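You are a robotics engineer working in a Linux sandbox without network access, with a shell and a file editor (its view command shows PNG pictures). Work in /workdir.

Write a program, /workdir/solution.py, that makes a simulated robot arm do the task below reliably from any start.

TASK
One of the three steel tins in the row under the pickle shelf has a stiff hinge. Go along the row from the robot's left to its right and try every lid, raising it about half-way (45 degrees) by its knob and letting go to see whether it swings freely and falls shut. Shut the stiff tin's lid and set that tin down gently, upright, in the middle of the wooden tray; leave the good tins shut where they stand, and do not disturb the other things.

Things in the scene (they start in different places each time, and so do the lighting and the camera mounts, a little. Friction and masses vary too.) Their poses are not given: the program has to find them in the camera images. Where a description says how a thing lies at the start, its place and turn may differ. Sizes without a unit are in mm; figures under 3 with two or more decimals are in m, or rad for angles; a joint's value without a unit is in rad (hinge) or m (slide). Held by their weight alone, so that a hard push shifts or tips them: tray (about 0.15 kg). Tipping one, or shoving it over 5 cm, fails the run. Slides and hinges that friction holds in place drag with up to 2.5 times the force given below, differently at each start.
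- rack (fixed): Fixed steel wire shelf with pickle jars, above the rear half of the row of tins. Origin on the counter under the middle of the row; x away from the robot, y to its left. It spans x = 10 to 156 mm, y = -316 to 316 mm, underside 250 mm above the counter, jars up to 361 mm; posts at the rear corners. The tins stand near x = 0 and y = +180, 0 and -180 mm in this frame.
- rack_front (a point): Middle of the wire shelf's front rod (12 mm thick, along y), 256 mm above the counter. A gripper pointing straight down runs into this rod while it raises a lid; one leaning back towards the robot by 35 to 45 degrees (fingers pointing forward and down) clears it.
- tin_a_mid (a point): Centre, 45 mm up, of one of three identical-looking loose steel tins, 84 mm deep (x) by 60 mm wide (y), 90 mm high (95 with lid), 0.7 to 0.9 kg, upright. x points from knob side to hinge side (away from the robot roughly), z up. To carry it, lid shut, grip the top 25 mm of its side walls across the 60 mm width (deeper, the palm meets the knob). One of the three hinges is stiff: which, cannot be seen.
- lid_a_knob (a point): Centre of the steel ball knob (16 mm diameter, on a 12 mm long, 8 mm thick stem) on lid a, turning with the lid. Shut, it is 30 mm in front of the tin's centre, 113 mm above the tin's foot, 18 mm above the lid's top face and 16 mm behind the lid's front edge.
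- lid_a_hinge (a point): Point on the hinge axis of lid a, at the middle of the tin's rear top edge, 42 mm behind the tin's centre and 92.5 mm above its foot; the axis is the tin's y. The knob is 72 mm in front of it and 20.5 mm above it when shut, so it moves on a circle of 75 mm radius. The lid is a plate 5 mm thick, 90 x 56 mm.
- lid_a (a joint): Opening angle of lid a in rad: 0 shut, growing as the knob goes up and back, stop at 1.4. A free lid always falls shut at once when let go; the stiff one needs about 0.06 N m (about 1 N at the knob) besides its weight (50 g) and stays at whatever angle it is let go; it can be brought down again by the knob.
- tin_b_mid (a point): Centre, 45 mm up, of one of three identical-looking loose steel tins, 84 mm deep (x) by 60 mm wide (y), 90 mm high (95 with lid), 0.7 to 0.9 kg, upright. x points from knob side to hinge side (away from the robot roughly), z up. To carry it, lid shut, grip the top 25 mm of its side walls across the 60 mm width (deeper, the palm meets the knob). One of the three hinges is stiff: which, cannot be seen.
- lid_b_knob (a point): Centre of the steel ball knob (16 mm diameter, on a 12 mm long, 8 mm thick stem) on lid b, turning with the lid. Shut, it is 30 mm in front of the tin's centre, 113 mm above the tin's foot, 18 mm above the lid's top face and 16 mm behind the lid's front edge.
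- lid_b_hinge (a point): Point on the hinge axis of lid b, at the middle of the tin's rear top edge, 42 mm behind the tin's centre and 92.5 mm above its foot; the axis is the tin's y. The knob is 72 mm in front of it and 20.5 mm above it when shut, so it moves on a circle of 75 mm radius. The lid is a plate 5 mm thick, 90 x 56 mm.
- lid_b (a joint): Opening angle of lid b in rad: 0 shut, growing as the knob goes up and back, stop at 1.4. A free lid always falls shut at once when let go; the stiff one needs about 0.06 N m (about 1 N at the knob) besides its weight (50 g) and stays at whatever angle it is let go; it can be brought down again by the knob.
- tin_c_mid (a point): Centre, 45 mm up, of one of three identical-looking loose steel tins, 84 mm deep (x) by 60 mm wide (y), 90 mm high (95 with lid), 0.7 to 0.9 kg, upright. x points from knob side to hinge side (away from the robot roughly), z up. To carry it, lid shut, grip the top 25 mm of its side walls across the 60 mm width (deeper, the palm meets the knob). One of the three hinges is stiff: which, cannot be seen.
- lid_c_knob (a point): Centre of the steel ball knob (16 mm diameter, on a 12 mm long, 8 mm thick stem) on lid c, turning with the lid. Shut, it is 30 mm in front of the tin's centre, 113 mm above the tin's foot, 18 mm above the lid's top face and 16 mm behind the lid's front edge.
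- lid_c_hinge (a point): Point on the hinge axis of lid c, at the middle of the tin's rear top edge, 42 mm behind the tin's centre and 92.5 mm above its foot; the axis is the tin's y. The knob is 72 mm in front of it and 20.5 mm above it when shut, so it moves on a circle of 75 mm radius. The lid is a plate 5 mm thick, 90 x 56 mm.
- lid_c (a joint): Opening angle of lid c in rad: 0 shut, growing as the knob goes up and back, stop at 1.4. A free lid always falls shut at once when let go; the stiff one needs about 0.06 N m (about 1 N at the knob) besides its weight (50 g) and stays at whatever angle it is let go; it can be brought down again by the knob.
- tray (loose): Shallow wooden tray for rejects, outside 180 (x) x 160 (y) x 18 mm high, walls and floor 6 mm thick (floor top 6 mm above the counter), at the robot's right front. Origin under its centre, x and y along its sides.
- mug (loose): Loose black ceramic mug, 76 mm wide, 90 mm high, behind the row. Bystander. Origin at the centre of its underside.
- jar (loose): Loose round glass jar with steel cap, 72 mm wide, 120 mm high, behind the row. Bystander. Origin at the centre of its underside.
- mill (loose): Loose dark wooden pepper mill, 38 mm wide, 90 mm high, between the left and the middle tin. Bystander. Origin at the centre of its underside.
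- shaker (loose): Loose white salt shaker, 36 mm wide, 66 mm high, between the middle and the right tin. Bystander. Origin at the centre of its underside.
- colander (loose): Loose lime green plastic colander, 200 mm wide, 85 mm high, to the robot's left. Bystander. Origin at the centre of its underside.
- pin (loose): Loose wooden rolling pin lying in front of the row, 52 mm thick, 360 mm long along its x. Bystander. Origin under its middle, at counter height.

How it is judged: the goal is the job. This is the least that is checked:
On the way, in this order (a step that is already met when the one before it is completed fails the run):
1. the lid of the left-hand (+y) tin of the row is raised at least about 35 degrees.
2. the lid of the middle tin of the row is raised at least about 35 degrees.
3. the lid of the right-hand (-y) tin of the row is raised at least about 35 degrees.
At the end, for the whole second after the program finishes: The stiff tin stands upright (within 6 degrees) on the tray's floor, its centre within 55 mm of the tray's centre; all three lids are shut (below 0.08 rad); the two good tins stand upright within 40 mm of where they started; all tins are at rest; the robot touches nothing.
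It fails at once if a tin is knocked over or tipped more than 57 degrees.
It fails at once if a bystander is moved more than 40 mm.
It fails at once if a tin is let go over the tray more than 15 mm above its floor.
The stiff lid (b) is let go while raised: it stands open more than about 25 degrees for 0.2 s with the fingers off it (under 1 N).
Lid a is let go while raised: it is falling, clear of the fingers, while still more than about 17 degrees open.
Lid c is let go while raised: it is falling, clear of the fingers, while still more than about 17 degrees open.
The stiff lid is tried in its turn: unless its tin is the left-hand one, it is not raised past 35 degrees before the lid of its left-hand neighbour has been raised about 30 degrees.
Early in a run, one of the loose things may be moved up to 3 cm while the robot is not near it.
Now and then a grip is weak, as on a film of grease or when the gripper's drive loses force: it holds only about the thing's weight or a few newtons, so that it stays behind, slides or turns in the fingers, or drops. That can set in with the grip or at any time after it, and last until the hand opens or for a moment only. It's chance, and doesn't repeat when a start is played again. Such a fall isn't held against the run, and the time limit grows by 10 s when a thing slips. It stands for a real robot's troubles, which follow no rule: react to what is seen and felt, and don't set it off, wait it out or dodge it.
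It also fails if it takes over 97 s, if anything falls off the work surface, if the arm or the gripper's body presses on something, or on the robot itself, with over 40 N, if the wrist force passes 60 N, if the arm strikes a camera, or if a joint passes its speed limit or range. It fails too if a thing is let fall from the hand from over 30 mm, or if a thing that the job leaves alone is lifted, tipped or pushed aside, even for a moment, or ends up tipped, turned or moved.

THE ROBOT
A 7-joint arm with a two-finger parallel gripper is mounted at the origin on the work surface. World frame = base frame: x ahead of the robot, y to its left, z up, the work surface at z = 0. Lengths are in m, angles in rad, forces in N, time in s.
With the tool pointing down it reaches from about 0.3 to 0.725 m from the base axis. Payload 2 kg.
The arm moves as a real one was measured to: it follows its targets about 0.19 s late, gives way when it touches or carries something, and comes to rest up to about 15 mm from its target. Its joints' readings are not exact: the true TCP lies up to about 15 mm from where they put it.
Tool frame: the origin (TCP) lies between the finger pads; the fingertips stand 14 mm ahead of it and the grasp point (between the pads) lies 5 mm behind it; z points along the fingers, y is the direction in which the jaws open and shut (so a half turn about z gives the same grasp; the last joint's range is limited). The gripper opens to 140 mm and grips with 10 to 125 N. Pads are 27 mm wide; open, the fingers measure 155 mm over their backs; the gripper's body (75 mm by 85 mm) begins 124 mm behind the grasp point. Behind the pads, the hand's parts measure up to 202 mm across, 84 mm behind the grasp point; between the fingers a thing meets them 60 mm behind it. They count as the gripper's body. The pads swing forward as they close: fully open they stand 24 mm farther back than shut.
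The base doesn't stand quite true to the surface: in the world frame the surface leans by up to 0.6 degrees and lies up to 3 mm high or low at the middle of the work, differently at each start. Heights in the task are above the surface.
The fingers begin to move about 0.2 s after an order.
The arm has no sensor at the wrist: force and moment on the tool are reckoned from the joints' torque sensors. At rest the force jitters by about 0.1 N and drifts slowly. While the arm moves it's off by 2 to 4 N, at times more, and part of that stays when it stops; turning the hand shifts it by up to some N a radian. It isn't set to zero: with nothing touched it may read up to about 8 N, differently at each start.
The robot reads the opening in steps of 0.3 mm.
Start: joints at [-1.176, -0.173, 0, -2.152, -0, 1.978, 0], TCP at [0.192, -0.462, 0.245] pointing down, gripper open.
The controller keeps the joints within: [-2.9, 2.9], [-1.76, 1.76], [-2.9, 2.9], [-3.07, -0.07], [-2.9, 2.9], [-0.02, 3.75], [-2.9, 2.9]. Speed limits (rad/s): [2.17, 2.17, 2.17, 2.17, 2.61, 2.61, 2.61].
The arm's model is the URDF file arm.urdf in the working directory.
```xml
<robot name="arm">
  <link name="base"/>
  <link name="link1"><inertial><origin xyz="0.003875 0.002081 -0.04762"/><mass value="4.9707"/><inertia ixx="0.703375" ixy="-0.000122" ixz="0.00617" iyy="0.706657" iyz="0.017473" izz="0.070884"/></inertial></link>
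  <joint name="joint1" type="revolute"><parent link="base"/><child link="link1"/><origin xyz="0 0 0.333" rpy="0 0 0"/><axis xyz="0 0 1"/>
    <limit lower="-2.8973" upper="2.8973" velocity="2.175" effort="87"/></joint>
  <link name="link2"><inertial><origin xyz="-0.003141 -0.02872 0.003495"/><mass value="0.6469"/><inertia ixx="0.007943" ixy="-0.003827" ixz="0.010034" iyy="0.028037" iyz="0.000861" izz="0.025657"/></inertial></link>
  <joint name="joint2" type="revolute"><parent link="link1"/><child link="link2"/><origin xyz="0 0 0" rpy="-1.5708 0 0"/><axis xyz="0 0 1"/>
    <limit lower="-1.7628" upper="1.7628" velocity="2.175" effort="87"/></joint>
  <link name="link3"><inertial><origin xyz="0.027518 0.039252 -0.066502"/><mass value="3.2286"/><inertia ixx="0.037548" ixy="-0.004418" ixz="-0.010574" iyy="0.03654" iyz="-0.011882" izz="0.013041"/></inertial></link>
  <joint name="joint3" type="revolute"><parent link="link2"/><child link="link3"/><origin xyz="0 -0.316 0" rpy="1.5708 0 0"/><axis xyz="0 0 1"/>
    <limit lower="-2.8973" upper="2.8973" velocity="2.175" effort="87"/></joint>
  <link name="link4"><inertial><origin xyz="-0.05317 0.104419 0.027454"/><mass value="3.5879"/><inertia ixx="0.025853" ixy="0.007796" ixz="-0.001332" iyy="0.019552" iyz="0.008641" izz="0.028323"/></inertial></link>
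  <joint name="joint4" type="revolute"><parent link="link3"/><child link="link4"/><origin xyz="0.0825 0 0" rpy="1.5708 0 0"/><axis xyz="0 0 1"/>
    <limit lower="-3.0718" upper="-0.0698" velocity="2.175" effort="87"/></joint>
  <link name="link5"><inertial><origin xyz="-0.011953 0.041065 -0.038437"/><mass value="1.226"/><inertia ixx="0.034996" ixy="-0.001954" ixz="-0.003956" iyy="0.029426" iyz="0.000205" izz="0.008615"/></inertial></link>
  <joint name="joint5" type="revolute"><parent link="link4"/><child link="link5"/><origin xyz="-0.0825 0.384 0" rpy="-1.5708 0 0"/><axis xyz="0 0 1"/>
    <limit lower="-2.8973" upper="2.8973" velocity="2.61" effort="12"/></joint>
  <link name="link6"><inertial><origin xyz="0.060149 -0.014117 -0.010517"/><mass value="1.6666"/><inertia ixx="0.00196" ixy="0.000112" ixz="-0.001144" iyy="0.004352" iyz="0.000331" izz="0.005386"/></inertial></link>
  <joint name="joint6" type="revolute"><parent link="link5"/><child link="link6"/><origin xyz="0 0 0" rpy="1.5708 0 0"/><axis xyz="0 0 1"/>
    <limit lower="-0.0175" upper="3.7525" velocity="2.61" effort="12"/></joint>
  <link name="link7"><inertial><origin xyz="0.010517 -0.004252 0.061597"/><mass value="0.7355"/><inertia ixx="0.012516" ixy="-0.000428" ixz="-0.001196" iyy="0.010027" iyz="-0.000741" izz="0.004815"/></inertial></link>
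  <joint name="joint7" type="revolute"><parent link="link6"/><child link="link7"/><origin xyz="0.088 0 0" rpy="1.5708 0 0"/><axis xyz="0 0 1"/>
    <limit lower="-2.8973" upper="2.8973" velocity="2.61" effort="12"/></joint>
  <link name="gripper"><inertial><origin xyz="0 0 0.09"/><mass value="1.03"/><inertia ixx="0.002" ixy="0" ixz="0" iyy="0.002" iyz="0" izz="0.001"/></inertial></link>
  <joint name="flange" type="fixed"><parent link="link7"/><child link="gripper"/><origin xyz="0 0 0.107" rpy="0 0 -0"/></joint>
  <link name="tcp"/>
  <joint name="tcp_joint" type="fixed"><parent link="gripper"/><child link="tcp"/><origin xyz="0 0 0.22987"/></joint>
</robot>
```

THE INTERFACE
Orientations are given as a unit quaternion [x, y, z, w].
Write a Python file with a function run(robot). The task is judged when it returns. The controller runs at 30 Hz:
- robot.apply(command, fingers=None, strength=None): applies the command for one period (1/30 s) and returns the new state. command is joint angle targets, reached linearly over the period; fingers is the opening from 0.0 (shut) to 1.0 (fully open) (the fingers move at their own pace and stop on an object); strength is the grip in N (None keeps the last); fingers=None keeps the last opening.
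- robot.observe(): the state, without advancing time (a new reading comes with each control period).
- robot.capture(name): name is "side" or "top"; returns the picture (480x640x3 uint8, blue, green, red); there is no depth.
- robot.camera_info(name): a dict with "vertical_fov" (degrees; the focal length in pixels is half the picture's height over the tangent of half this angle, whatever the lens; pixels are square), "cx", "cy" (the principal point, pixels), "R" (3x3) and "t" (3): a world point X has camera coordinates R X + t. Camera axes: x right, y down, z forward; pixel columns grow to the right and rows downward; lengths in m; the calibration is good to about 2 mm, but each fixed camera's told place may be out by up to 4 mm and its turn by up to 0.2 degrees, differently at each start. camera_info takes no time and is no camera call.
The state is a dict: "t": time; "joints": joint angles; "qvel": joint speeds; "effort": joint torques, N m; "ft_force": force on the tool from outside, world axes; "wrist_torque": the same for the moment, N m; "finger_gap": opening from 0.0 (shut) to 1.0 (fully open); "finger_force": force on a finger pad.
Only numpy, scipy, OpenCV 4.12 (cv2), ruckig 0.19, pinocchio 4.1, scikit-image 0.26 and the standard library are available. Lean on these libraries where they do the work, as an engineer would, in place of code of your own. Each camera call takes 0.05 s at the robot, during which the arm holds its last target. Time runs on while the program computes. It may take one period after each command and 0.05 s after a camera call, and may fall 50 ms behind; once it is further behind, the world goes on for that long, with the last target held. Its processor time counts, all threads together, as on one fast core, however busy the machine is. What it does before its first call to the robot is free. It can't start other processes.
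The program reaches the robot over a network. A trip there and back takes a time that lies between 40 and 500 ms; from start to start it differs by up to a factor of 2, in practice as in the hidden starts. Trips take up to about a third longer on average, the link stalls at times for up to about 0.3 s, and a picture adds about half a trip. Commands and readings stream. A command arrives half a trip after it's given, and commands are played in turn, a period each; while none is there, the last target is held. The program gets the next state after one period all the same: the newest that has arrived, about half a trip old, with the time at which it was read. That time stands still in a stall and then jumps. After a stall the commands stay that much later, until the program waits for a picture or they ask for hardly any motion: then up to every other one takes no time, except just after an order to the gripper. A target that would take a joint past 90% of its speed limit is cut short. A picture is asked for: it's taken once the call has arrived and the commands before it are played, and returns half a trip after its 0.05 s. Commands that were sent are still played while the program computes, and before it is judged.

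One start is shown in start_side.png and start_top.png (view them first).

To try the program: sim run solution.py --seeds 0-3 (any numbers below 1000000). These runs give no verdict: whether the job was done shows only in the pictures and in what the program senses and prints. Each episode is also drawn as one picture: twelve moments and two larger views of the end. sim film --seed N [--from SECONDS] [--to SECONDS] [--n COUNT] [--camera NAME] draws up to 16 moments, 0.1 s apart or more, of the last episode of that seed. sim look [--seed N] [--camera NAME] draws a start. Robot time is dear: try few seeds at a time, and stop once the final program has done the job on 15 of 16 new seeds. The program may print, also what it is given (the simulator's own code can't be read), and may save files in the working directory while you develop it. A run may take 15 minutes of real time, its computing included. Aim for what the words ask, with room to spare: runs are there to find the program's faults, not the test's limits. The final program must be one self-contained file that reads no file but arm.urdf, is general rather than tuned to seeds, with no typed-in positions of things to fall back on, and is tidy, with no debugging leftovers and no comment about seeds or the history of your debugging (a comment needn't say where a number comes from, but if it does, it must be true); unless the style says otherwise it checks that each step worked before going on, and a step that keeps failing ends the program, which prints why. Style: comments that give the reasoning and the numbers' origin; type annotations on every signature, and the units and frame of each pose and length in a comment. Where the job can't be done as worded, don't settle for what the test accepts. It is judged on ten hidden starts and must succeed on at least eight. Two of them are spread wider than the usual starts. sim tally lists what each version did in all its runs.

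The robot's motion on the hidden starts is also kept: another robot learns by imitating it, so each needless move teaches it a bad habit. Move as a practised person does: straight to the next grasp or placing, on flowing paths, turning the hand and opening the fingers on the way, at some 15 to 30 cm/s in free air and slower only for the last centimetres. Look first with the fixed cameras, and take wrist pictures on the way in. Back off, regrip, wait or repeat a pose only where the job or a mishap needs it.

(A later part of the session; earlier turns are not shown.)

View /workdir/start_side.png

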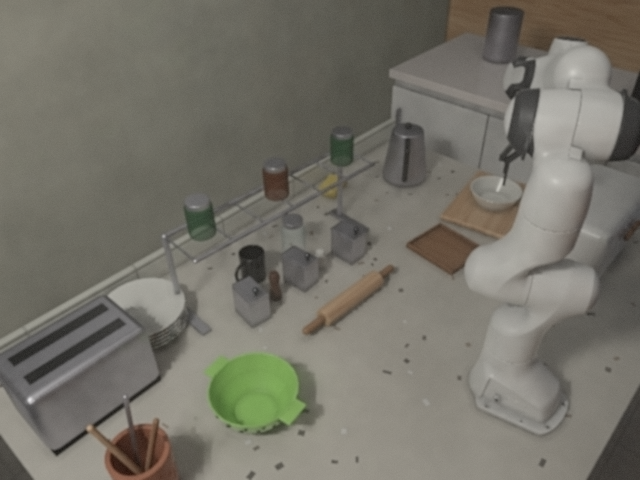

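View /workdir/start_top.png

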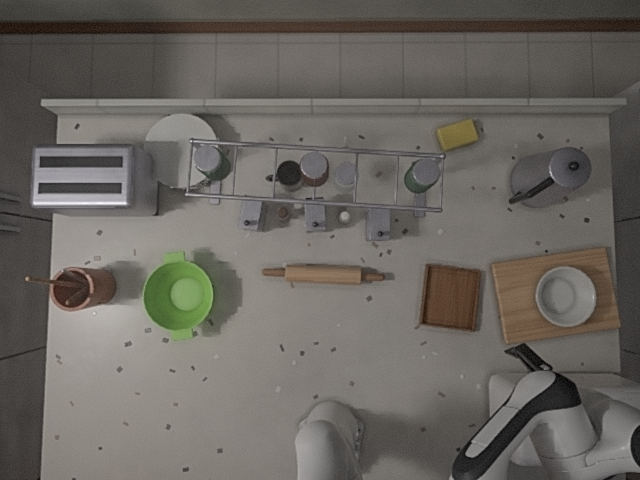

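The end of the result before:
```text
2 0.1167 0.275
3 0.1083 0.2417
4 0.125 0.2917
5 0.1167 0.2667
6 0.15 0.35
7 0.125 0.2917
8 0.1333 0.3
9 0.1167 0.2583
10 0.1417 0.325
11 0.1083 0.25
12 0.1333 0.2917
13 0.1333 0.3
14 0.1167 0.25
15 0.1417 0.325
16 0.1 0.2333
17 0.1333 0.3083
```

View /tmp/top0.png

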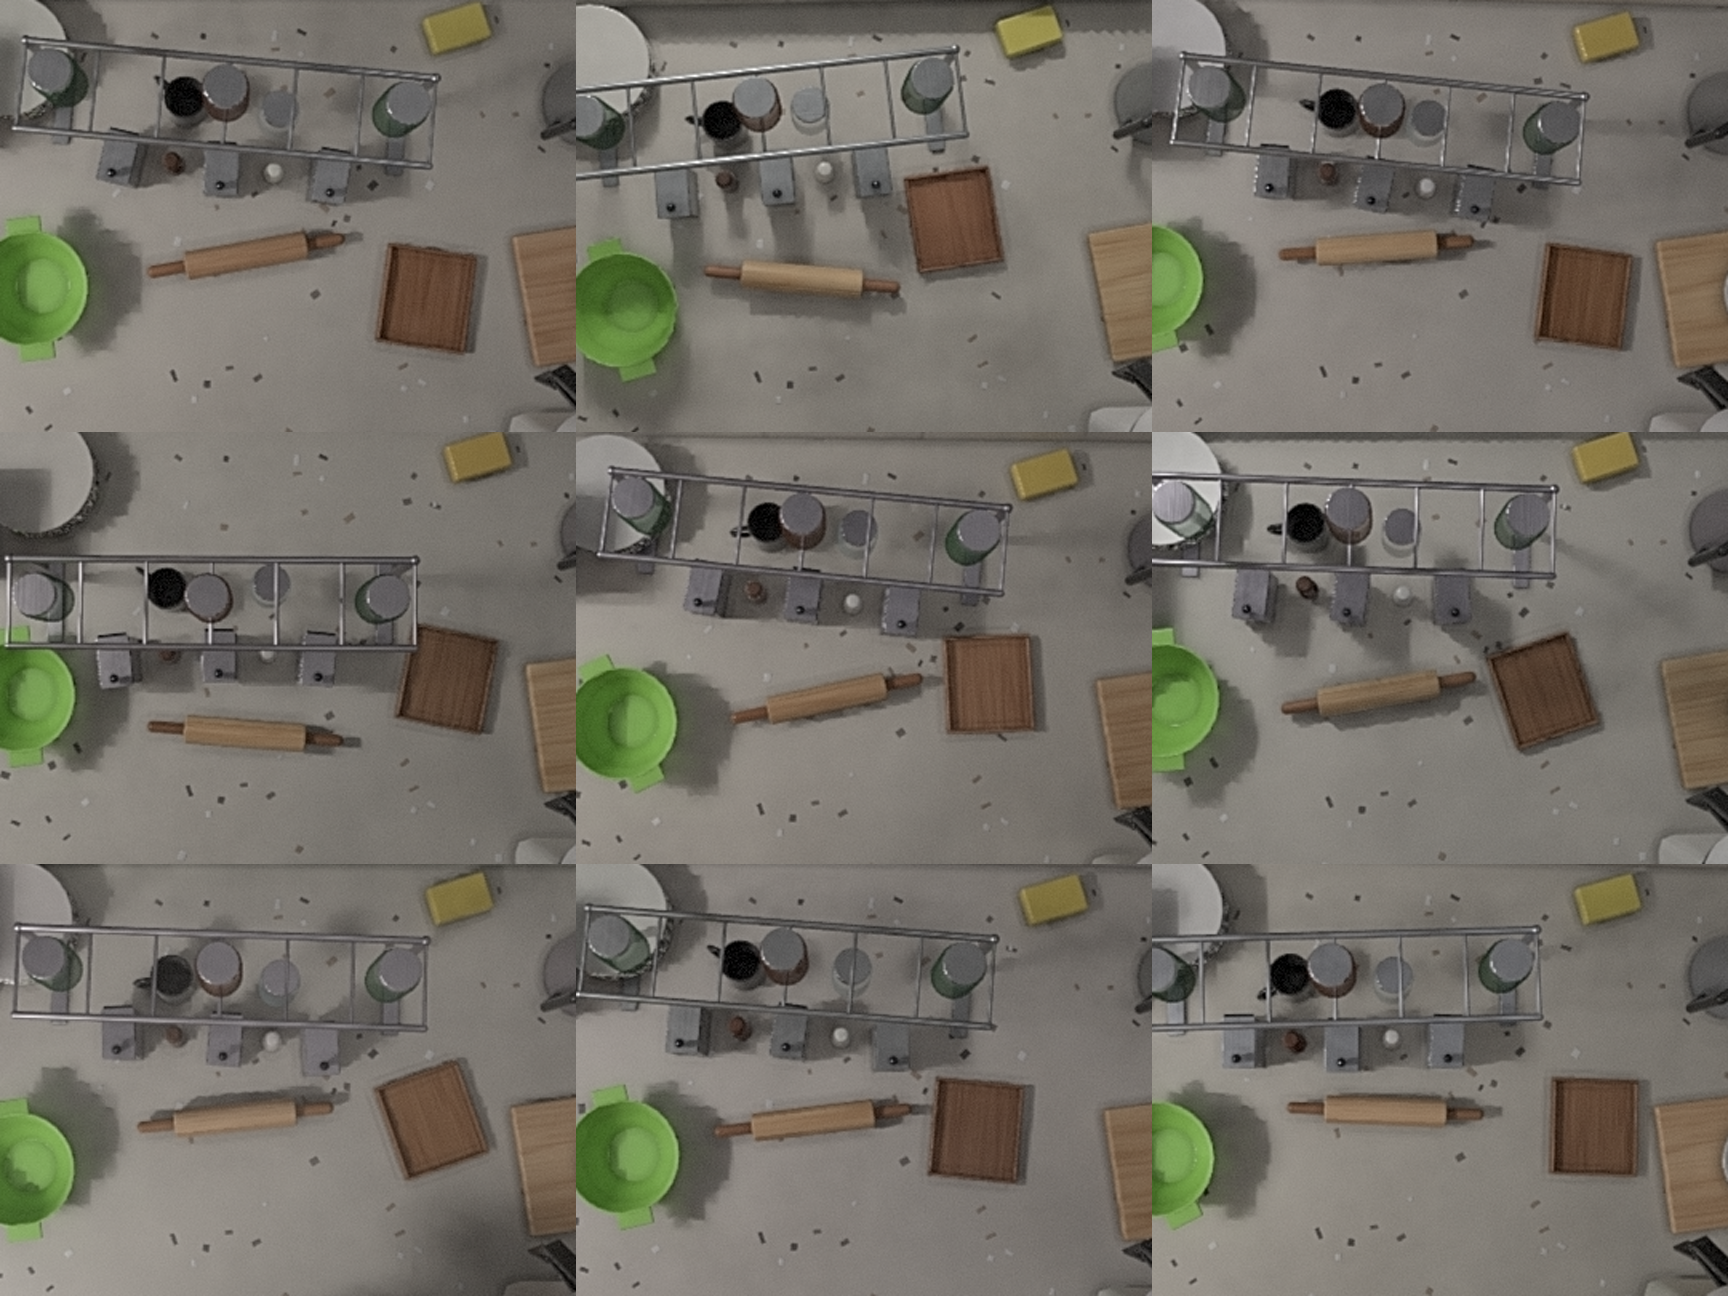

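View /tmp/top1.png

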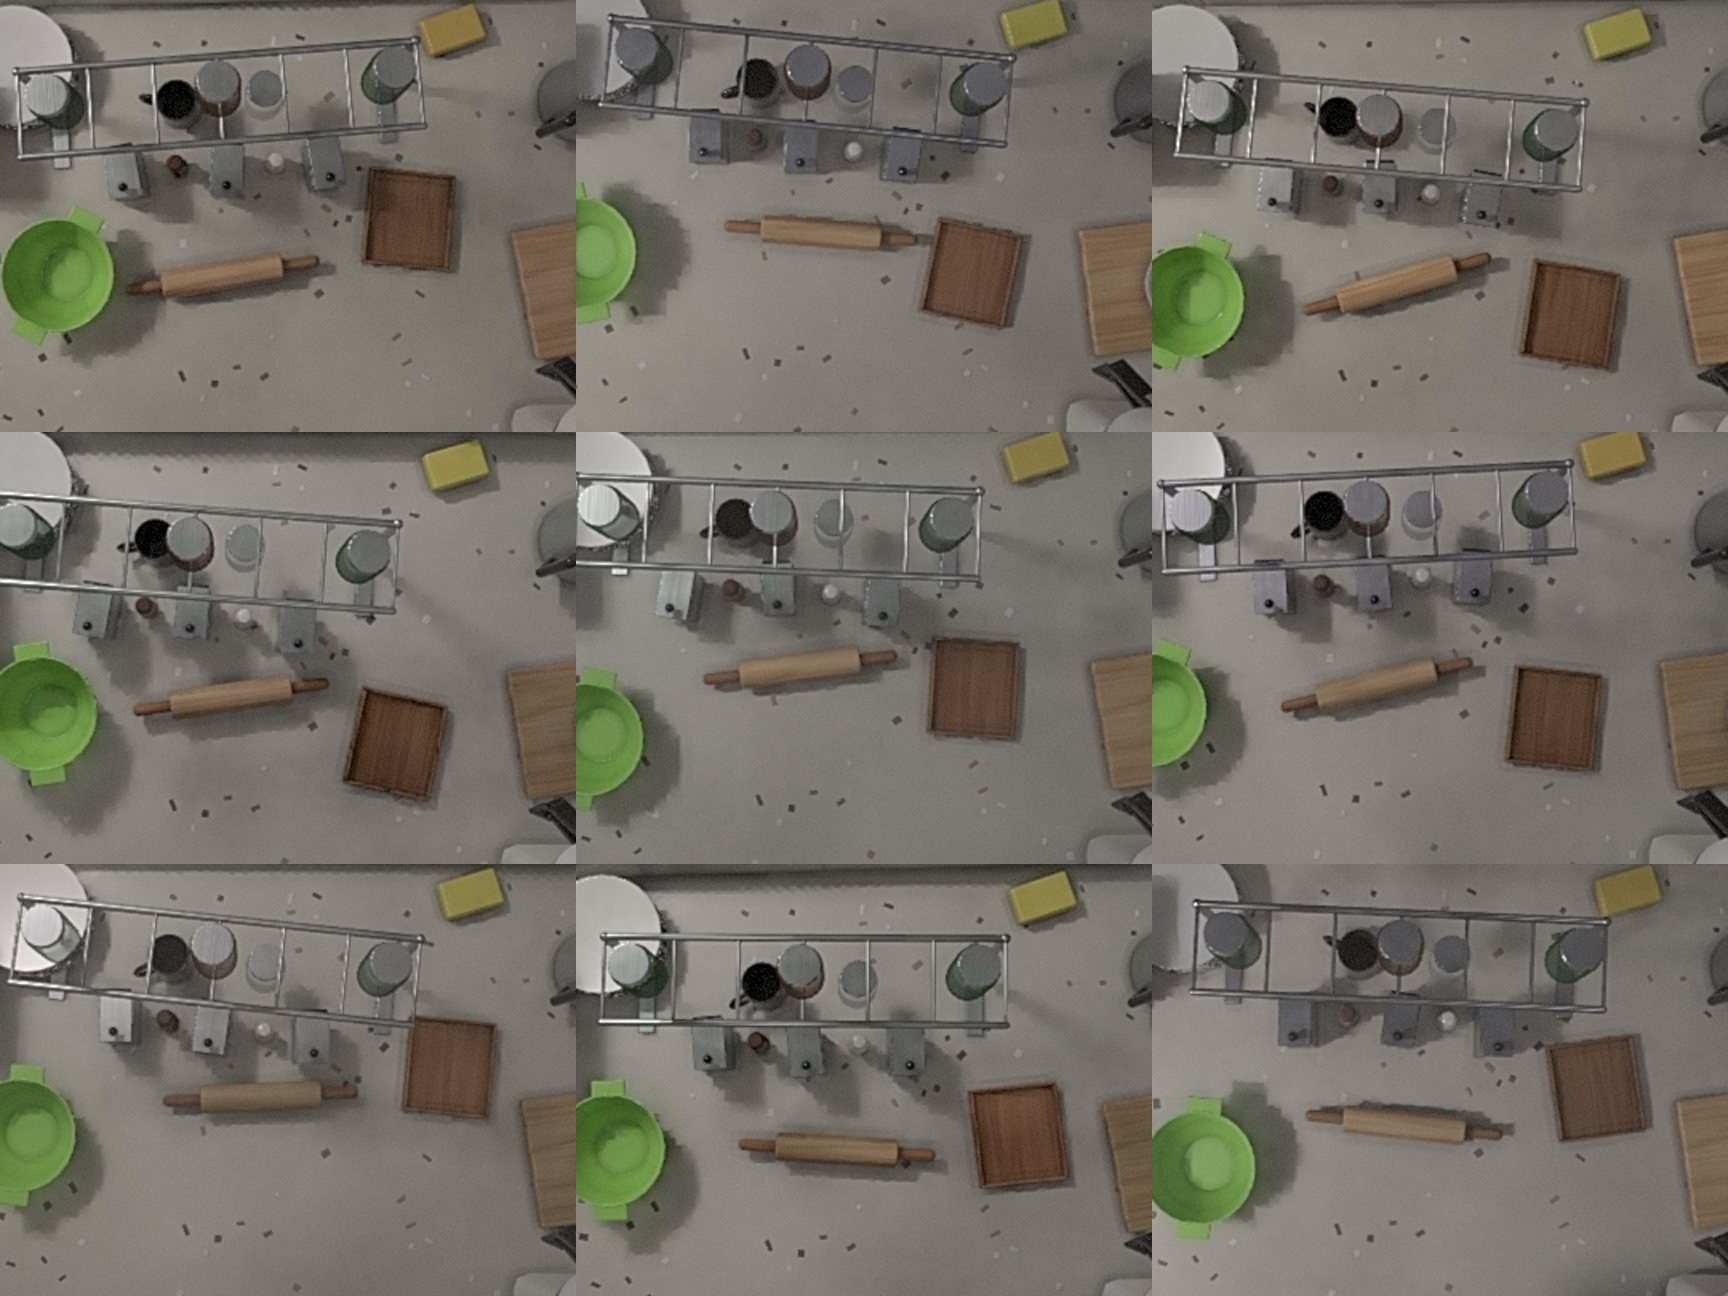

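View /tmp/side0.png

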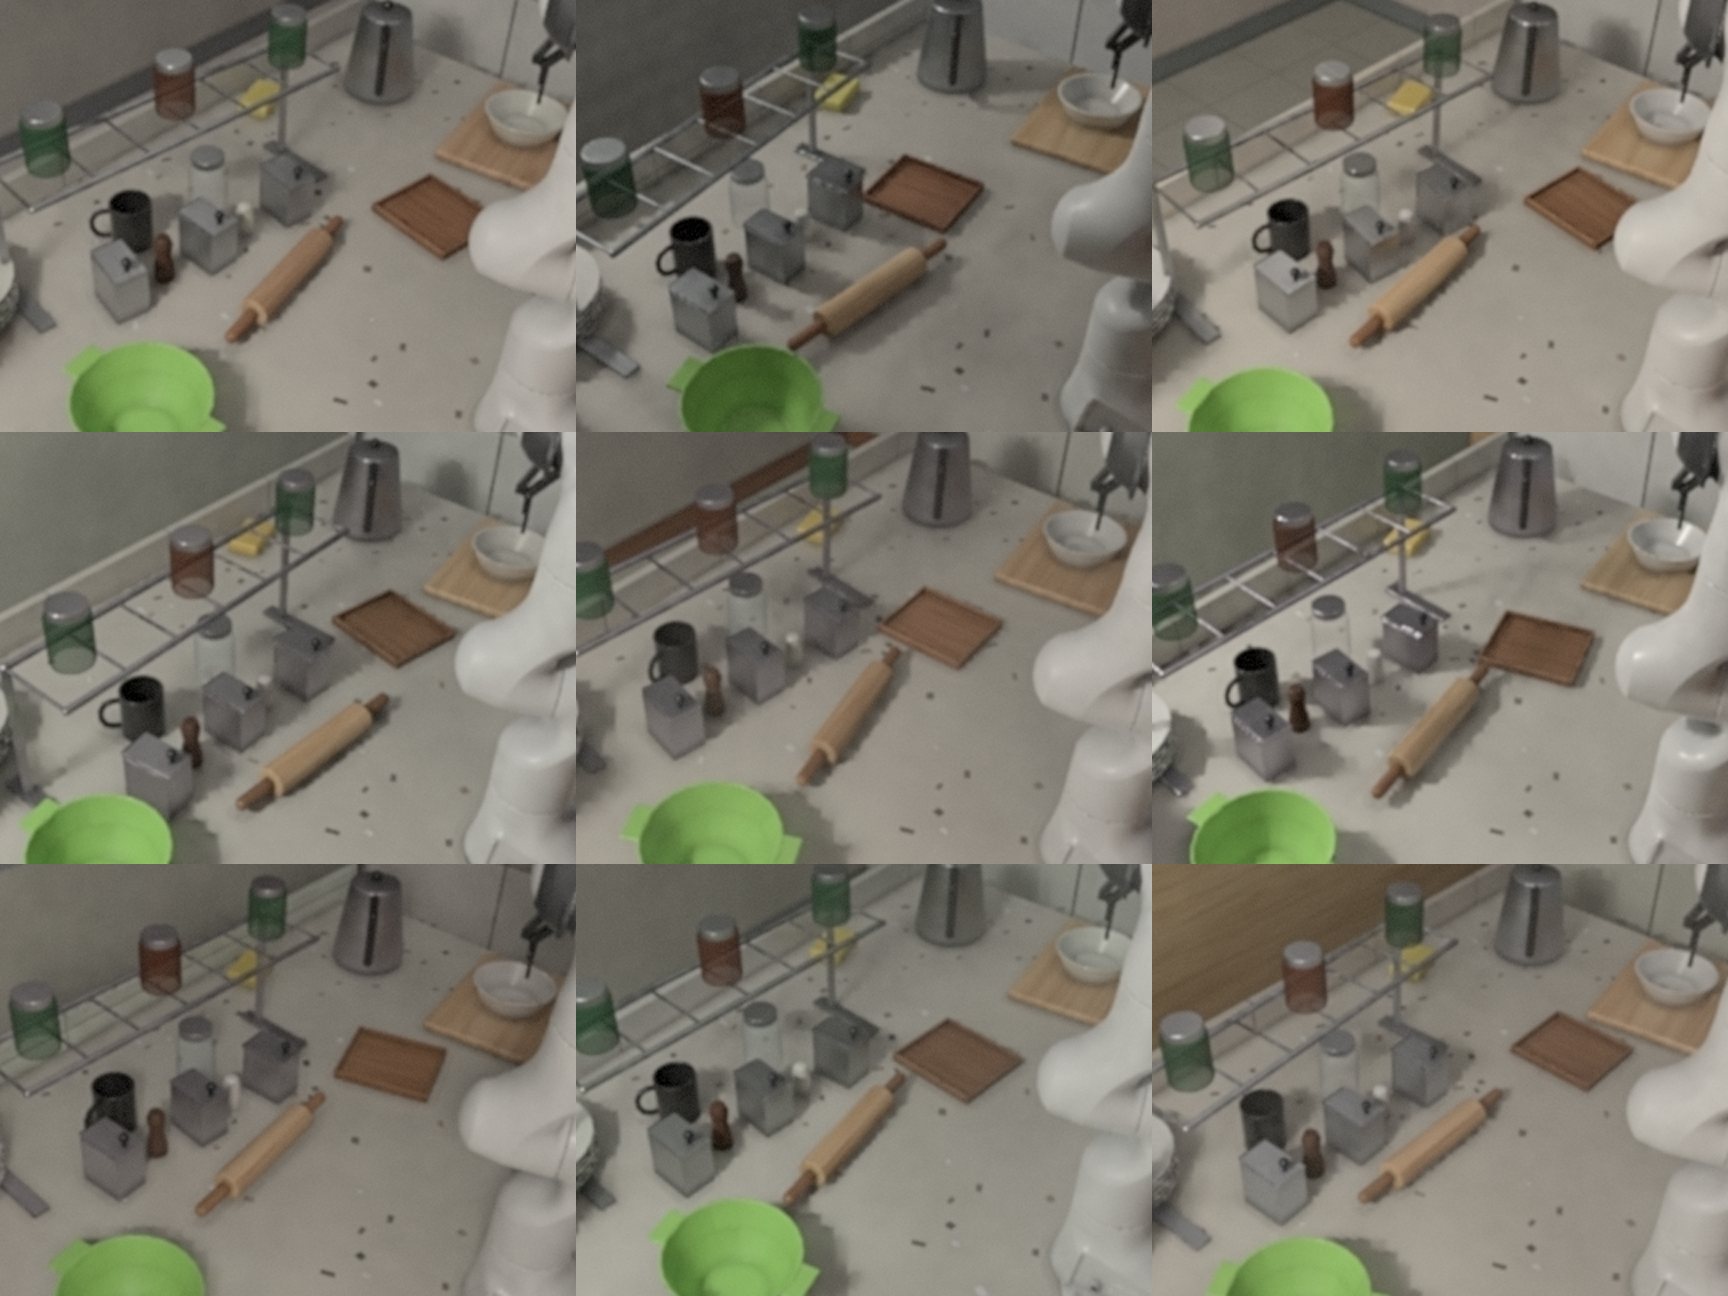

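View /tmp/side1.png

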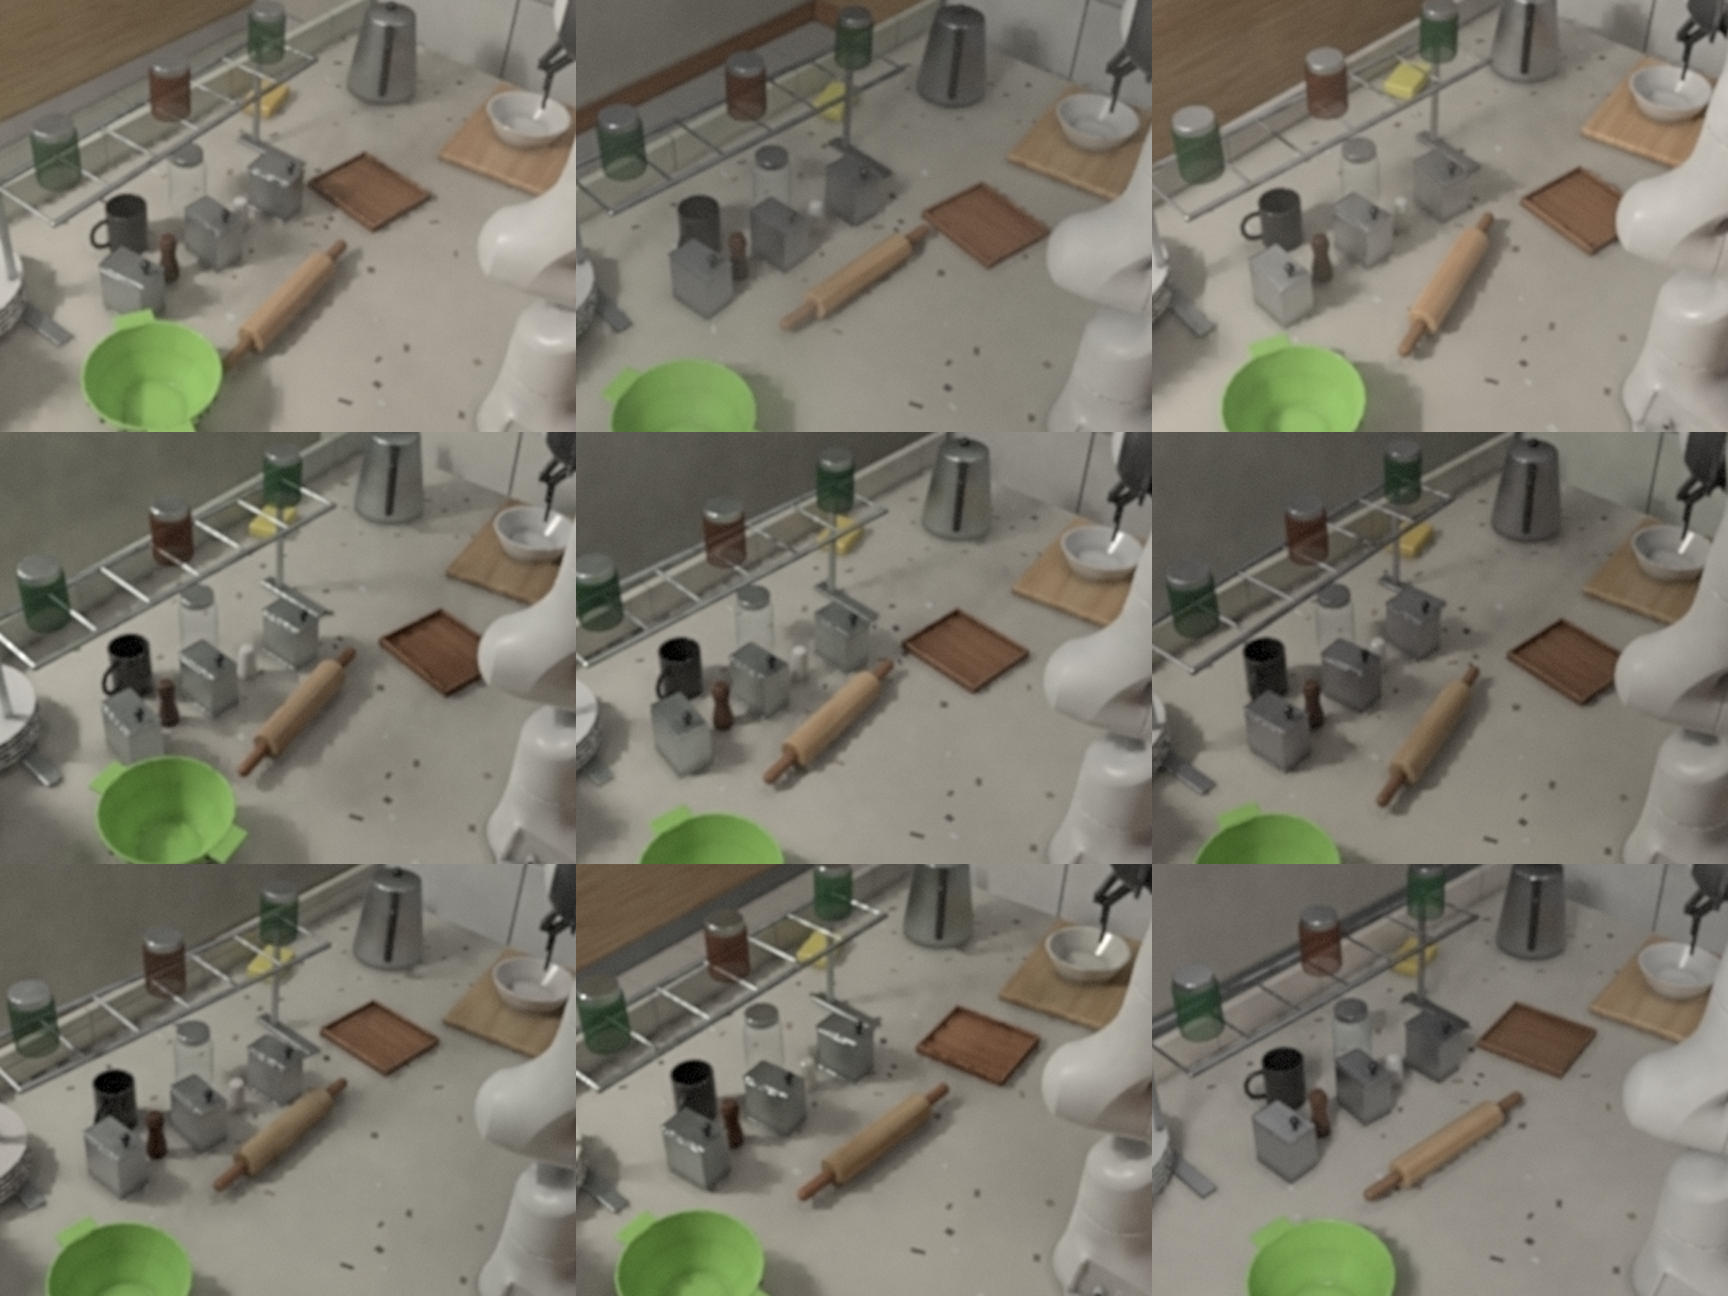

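```bash
cd /workdir; cat > dev/u.py <<'E'
import pickle,cv2,numpy as np
def load(i): return pickle.load(open(f'/workdir/data/s{i}.pkl','rb'))
class Cam:
    def __init__(s,info):
        s.f=240/np.tan(np.radians(info['vertical_fov'])/2); s.c=np.array([info['cx'],info['cy']]); s.R=np.array(info['R']); s.t=np.array(info['t']); s.o=-s.R.T@s.t
    def proj(s,X):
        P=np.asarray(X)@s.R.T+s.t; return P[...,:2]/P[...,2:]*s.f+s.c
    def back(s,uv,z):
        uv=np.asarray(uv,float); d=np.concatenate([(uv-s.c)/s.f,np.ones(uv.shape[:-1]+(1,))],-1)@s.R
        return s.o+d*((z-s.o[2])/d[...,2:])
def crop(im,c,h,w,k):
    M=np.array([[1/k,0,c[0]-w/2+0.5/k],[0,1/k,c[1]-h/2+0.5/k]])
    return cv2.warpAffine(im,M,(int(w*k),int(h*k)),flags=cv2.INTER_CUBIC|cv2.WARP_INVERSE_MAP)
def grid(ims,n):
    ims=list(ims)
    while len(ims)%n: ims.append(np.zeros_like(ims[0]))
    return np.vstack([np.hstack(ims[i:i+n]) for i in range(0,len(ims),n)])
E
cd dev; python - <<'E'
from u import *
T=[];S=[]
for i in range(18):
    d=load(i); ct=Cam(d['top_info']); cs=Cam(d['side_info'])
    g=cv2.cvtColor(d['top'][0],cv2.COLOR_BGR2GRAY).astype(np.float32)
    L=np.log(g+10)
    dog=cv2.GaussianBlur(L,(0,0),4)-cv2.GaussianBlur(L,(0,0),1.8)
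    mx=(dog==cv2.dilate(dog,np.ones((9,9))))&(dog>0.1)
    v,u=np.nonzero(mx); P=ct.back(np.c_[u,v],0.113); sc=dog[v,u]
    ok=(P[:,0]>0.45)&(P[:,0]<0.7)&(abs(P[:,1])<0.3)
    P=P[ok];sc=sc[ok]
    best=None
    for a in range(len(P)):
      for b in range(len(P)):
        for c in range(len(P)):
          if P[a,1]>P[b,1]>P[c,1] and abs(np.linalg.norm(P[a]-P[b])-.18)<.03 and abs(np.linalg.norm(P[c]-P[b])-.18)<.03 and abs(P[a,0]+P[c,0]-2*P[b,0])<.05 and abs(P[a,0]-P[c,0])<.07:
            s=sc[a]+sc[b]+sc[c]-20*(P[b,0]>.66)
            if best is None or s>best[0]: best=(s,a,b,c)
    K=P[list(best[1:])]
    print(i,np.round(ct.o,3),np.round(cs.o,3),np.round(K[:,:2].ravel(),3),np.round(sc[list(best[1:])],2))
    if i<12:
      for k in K:
        T.append(crop(d['top'][0],ct.proj(k+[0.03,0,0]),50,44,5)); S.append(crop(d['side'][0],cs.proj(k+[0.03,0,-0.05]),60,50,4))
cv2.imwrite('/tmp/a.png',cv2.convertScaleAbs(grid(T,9),alpha=1.5));cv2.imwrite('/tmp/b.png',cv2.convertScaleAbs(grid(S,9),alpha=1.5))
d=load(0);cv2.imwrite('/tmp/c.png',cv2.resize(d['top'][0],None,fx=2.5,fy=2.5,interpolation=cv2.INTER_CUBIC))
print((d['top'][0].astype(float)-d['top'][1]).std(),(d['side'][0].astype(float)-d['side'][1]).std())
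E
```

View /tmp/a.png

View /tmp/b.png

View /tmp/c.png

```text
0 [0.456 0.015 1.304] [-0.26   0.875  1.067] [ 0.588  0.242  0.565  0.056  0.55  -0.128] [0.47 0.41 0.36]
1 [0.452 0.032 1.324] [-0.252  0.896  1.08 ] [ 0.528  0.288  0.549  0.106  0.559 -0.066] [0.48 0.44 0.3 ]
2 [0.448 0.04  1.326] [-0.267  0.891  1.099] [ 0.557  0.235  0.538  0.06   0.527 -0.12 ] [0.49 0.49 0.39]
3 [0.451 0.029 1.325] [-0.291  0.9    1.052] [ 0.606  0.207  0.58   0.006  0.54  -0.182] [0.59 0.11 0.24]
4 [0.449 0.021 1.331] [-0.238  0.871  1.094] [ 0.593  0.252  0.581  0.07   0.558 -0.105] [0.45 0.35 0.41]
5 [0.45  0.033 1.314] [-0.276  0.883  1.085] [ 0.567  0.275  0.559  0.103  0.557 -0.081] [0.46 0.33 0.38]
6 [0.487 0.015 1.319] [-0.251  0.878  1.081] [ 0.565  0.235  0.556  0.053  0.542 -0.12 ] [0.33 0.37 0.37]
7 [0.432 0.013 1.308] [-0.283  0.867  1.083] [ 0.564  0.283  0.561  0.099  0.541 -0.085] [0.51 0.39 0.39]
8 [0.477 0.043 1.318] [-0.241  0.885  1.099] [ 0.537  0.283  0.536  0.103  0.546 -0.078] [0.58 0.43 0.53]
9 [0.458 0.035 1.327] [-0.239  0.901  1.084] [ 0.571  0.233  0.572  0.053  0.581 -0.128] [0.52 0.52 0.43]
10 [0.486 0.019 1.335] [-0.235  0.894  1.107] [ 0.593  0.217  0.578  0.047  0.566 -0.131] [0.29 0.29 0.34]
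11 [0.443 0.029 1.33 ] [-0.258  0.883  1.092] [ 0.533  0.256  0.529  0.069  0.509 -0.108] [0.5  0.42 0.39]
12 [0.452 0.045 1.318] [-0.284  0.904  1.082] [ 0.544  0.29   0.54   0.112  0.516 -0.072] [0.49 0.37 0.41]
13 [0.482 0.025 1.329] [-0.267  0.885  1.095] [ 0.576  0.291  0.58   0.102  0.561 -0.081] [0.43 0.33 0.31]
14 [0.465 0.035 1.32 ] [-0.274  0.882  1.071] [ 0.555  0.24   0.568  0.059  0.583 -0.115] [0.66 0.46 0.47]
15 [0.444 0.026 1.325] [-0.267  0.883  1.092] [ 0.578  0.272  0.561  0.105  0.544 -0.078] [0.44 0.43 0.37]
16 [0.454 0.015 1.328] [-0.241  0.875  1.065] [ 0.559  0.234  0.544  0.061  0.54  -0.119] [0.58 0.4  0.39]
17 [0.476 0.033 1.315] [-0.266  0.864  1.067] [ 0.567  0.224  0.57   0.043  0.554 -0.13 ] [0.29 0.25 0.25]
3.4771626350602545 2.1163380725469483
```

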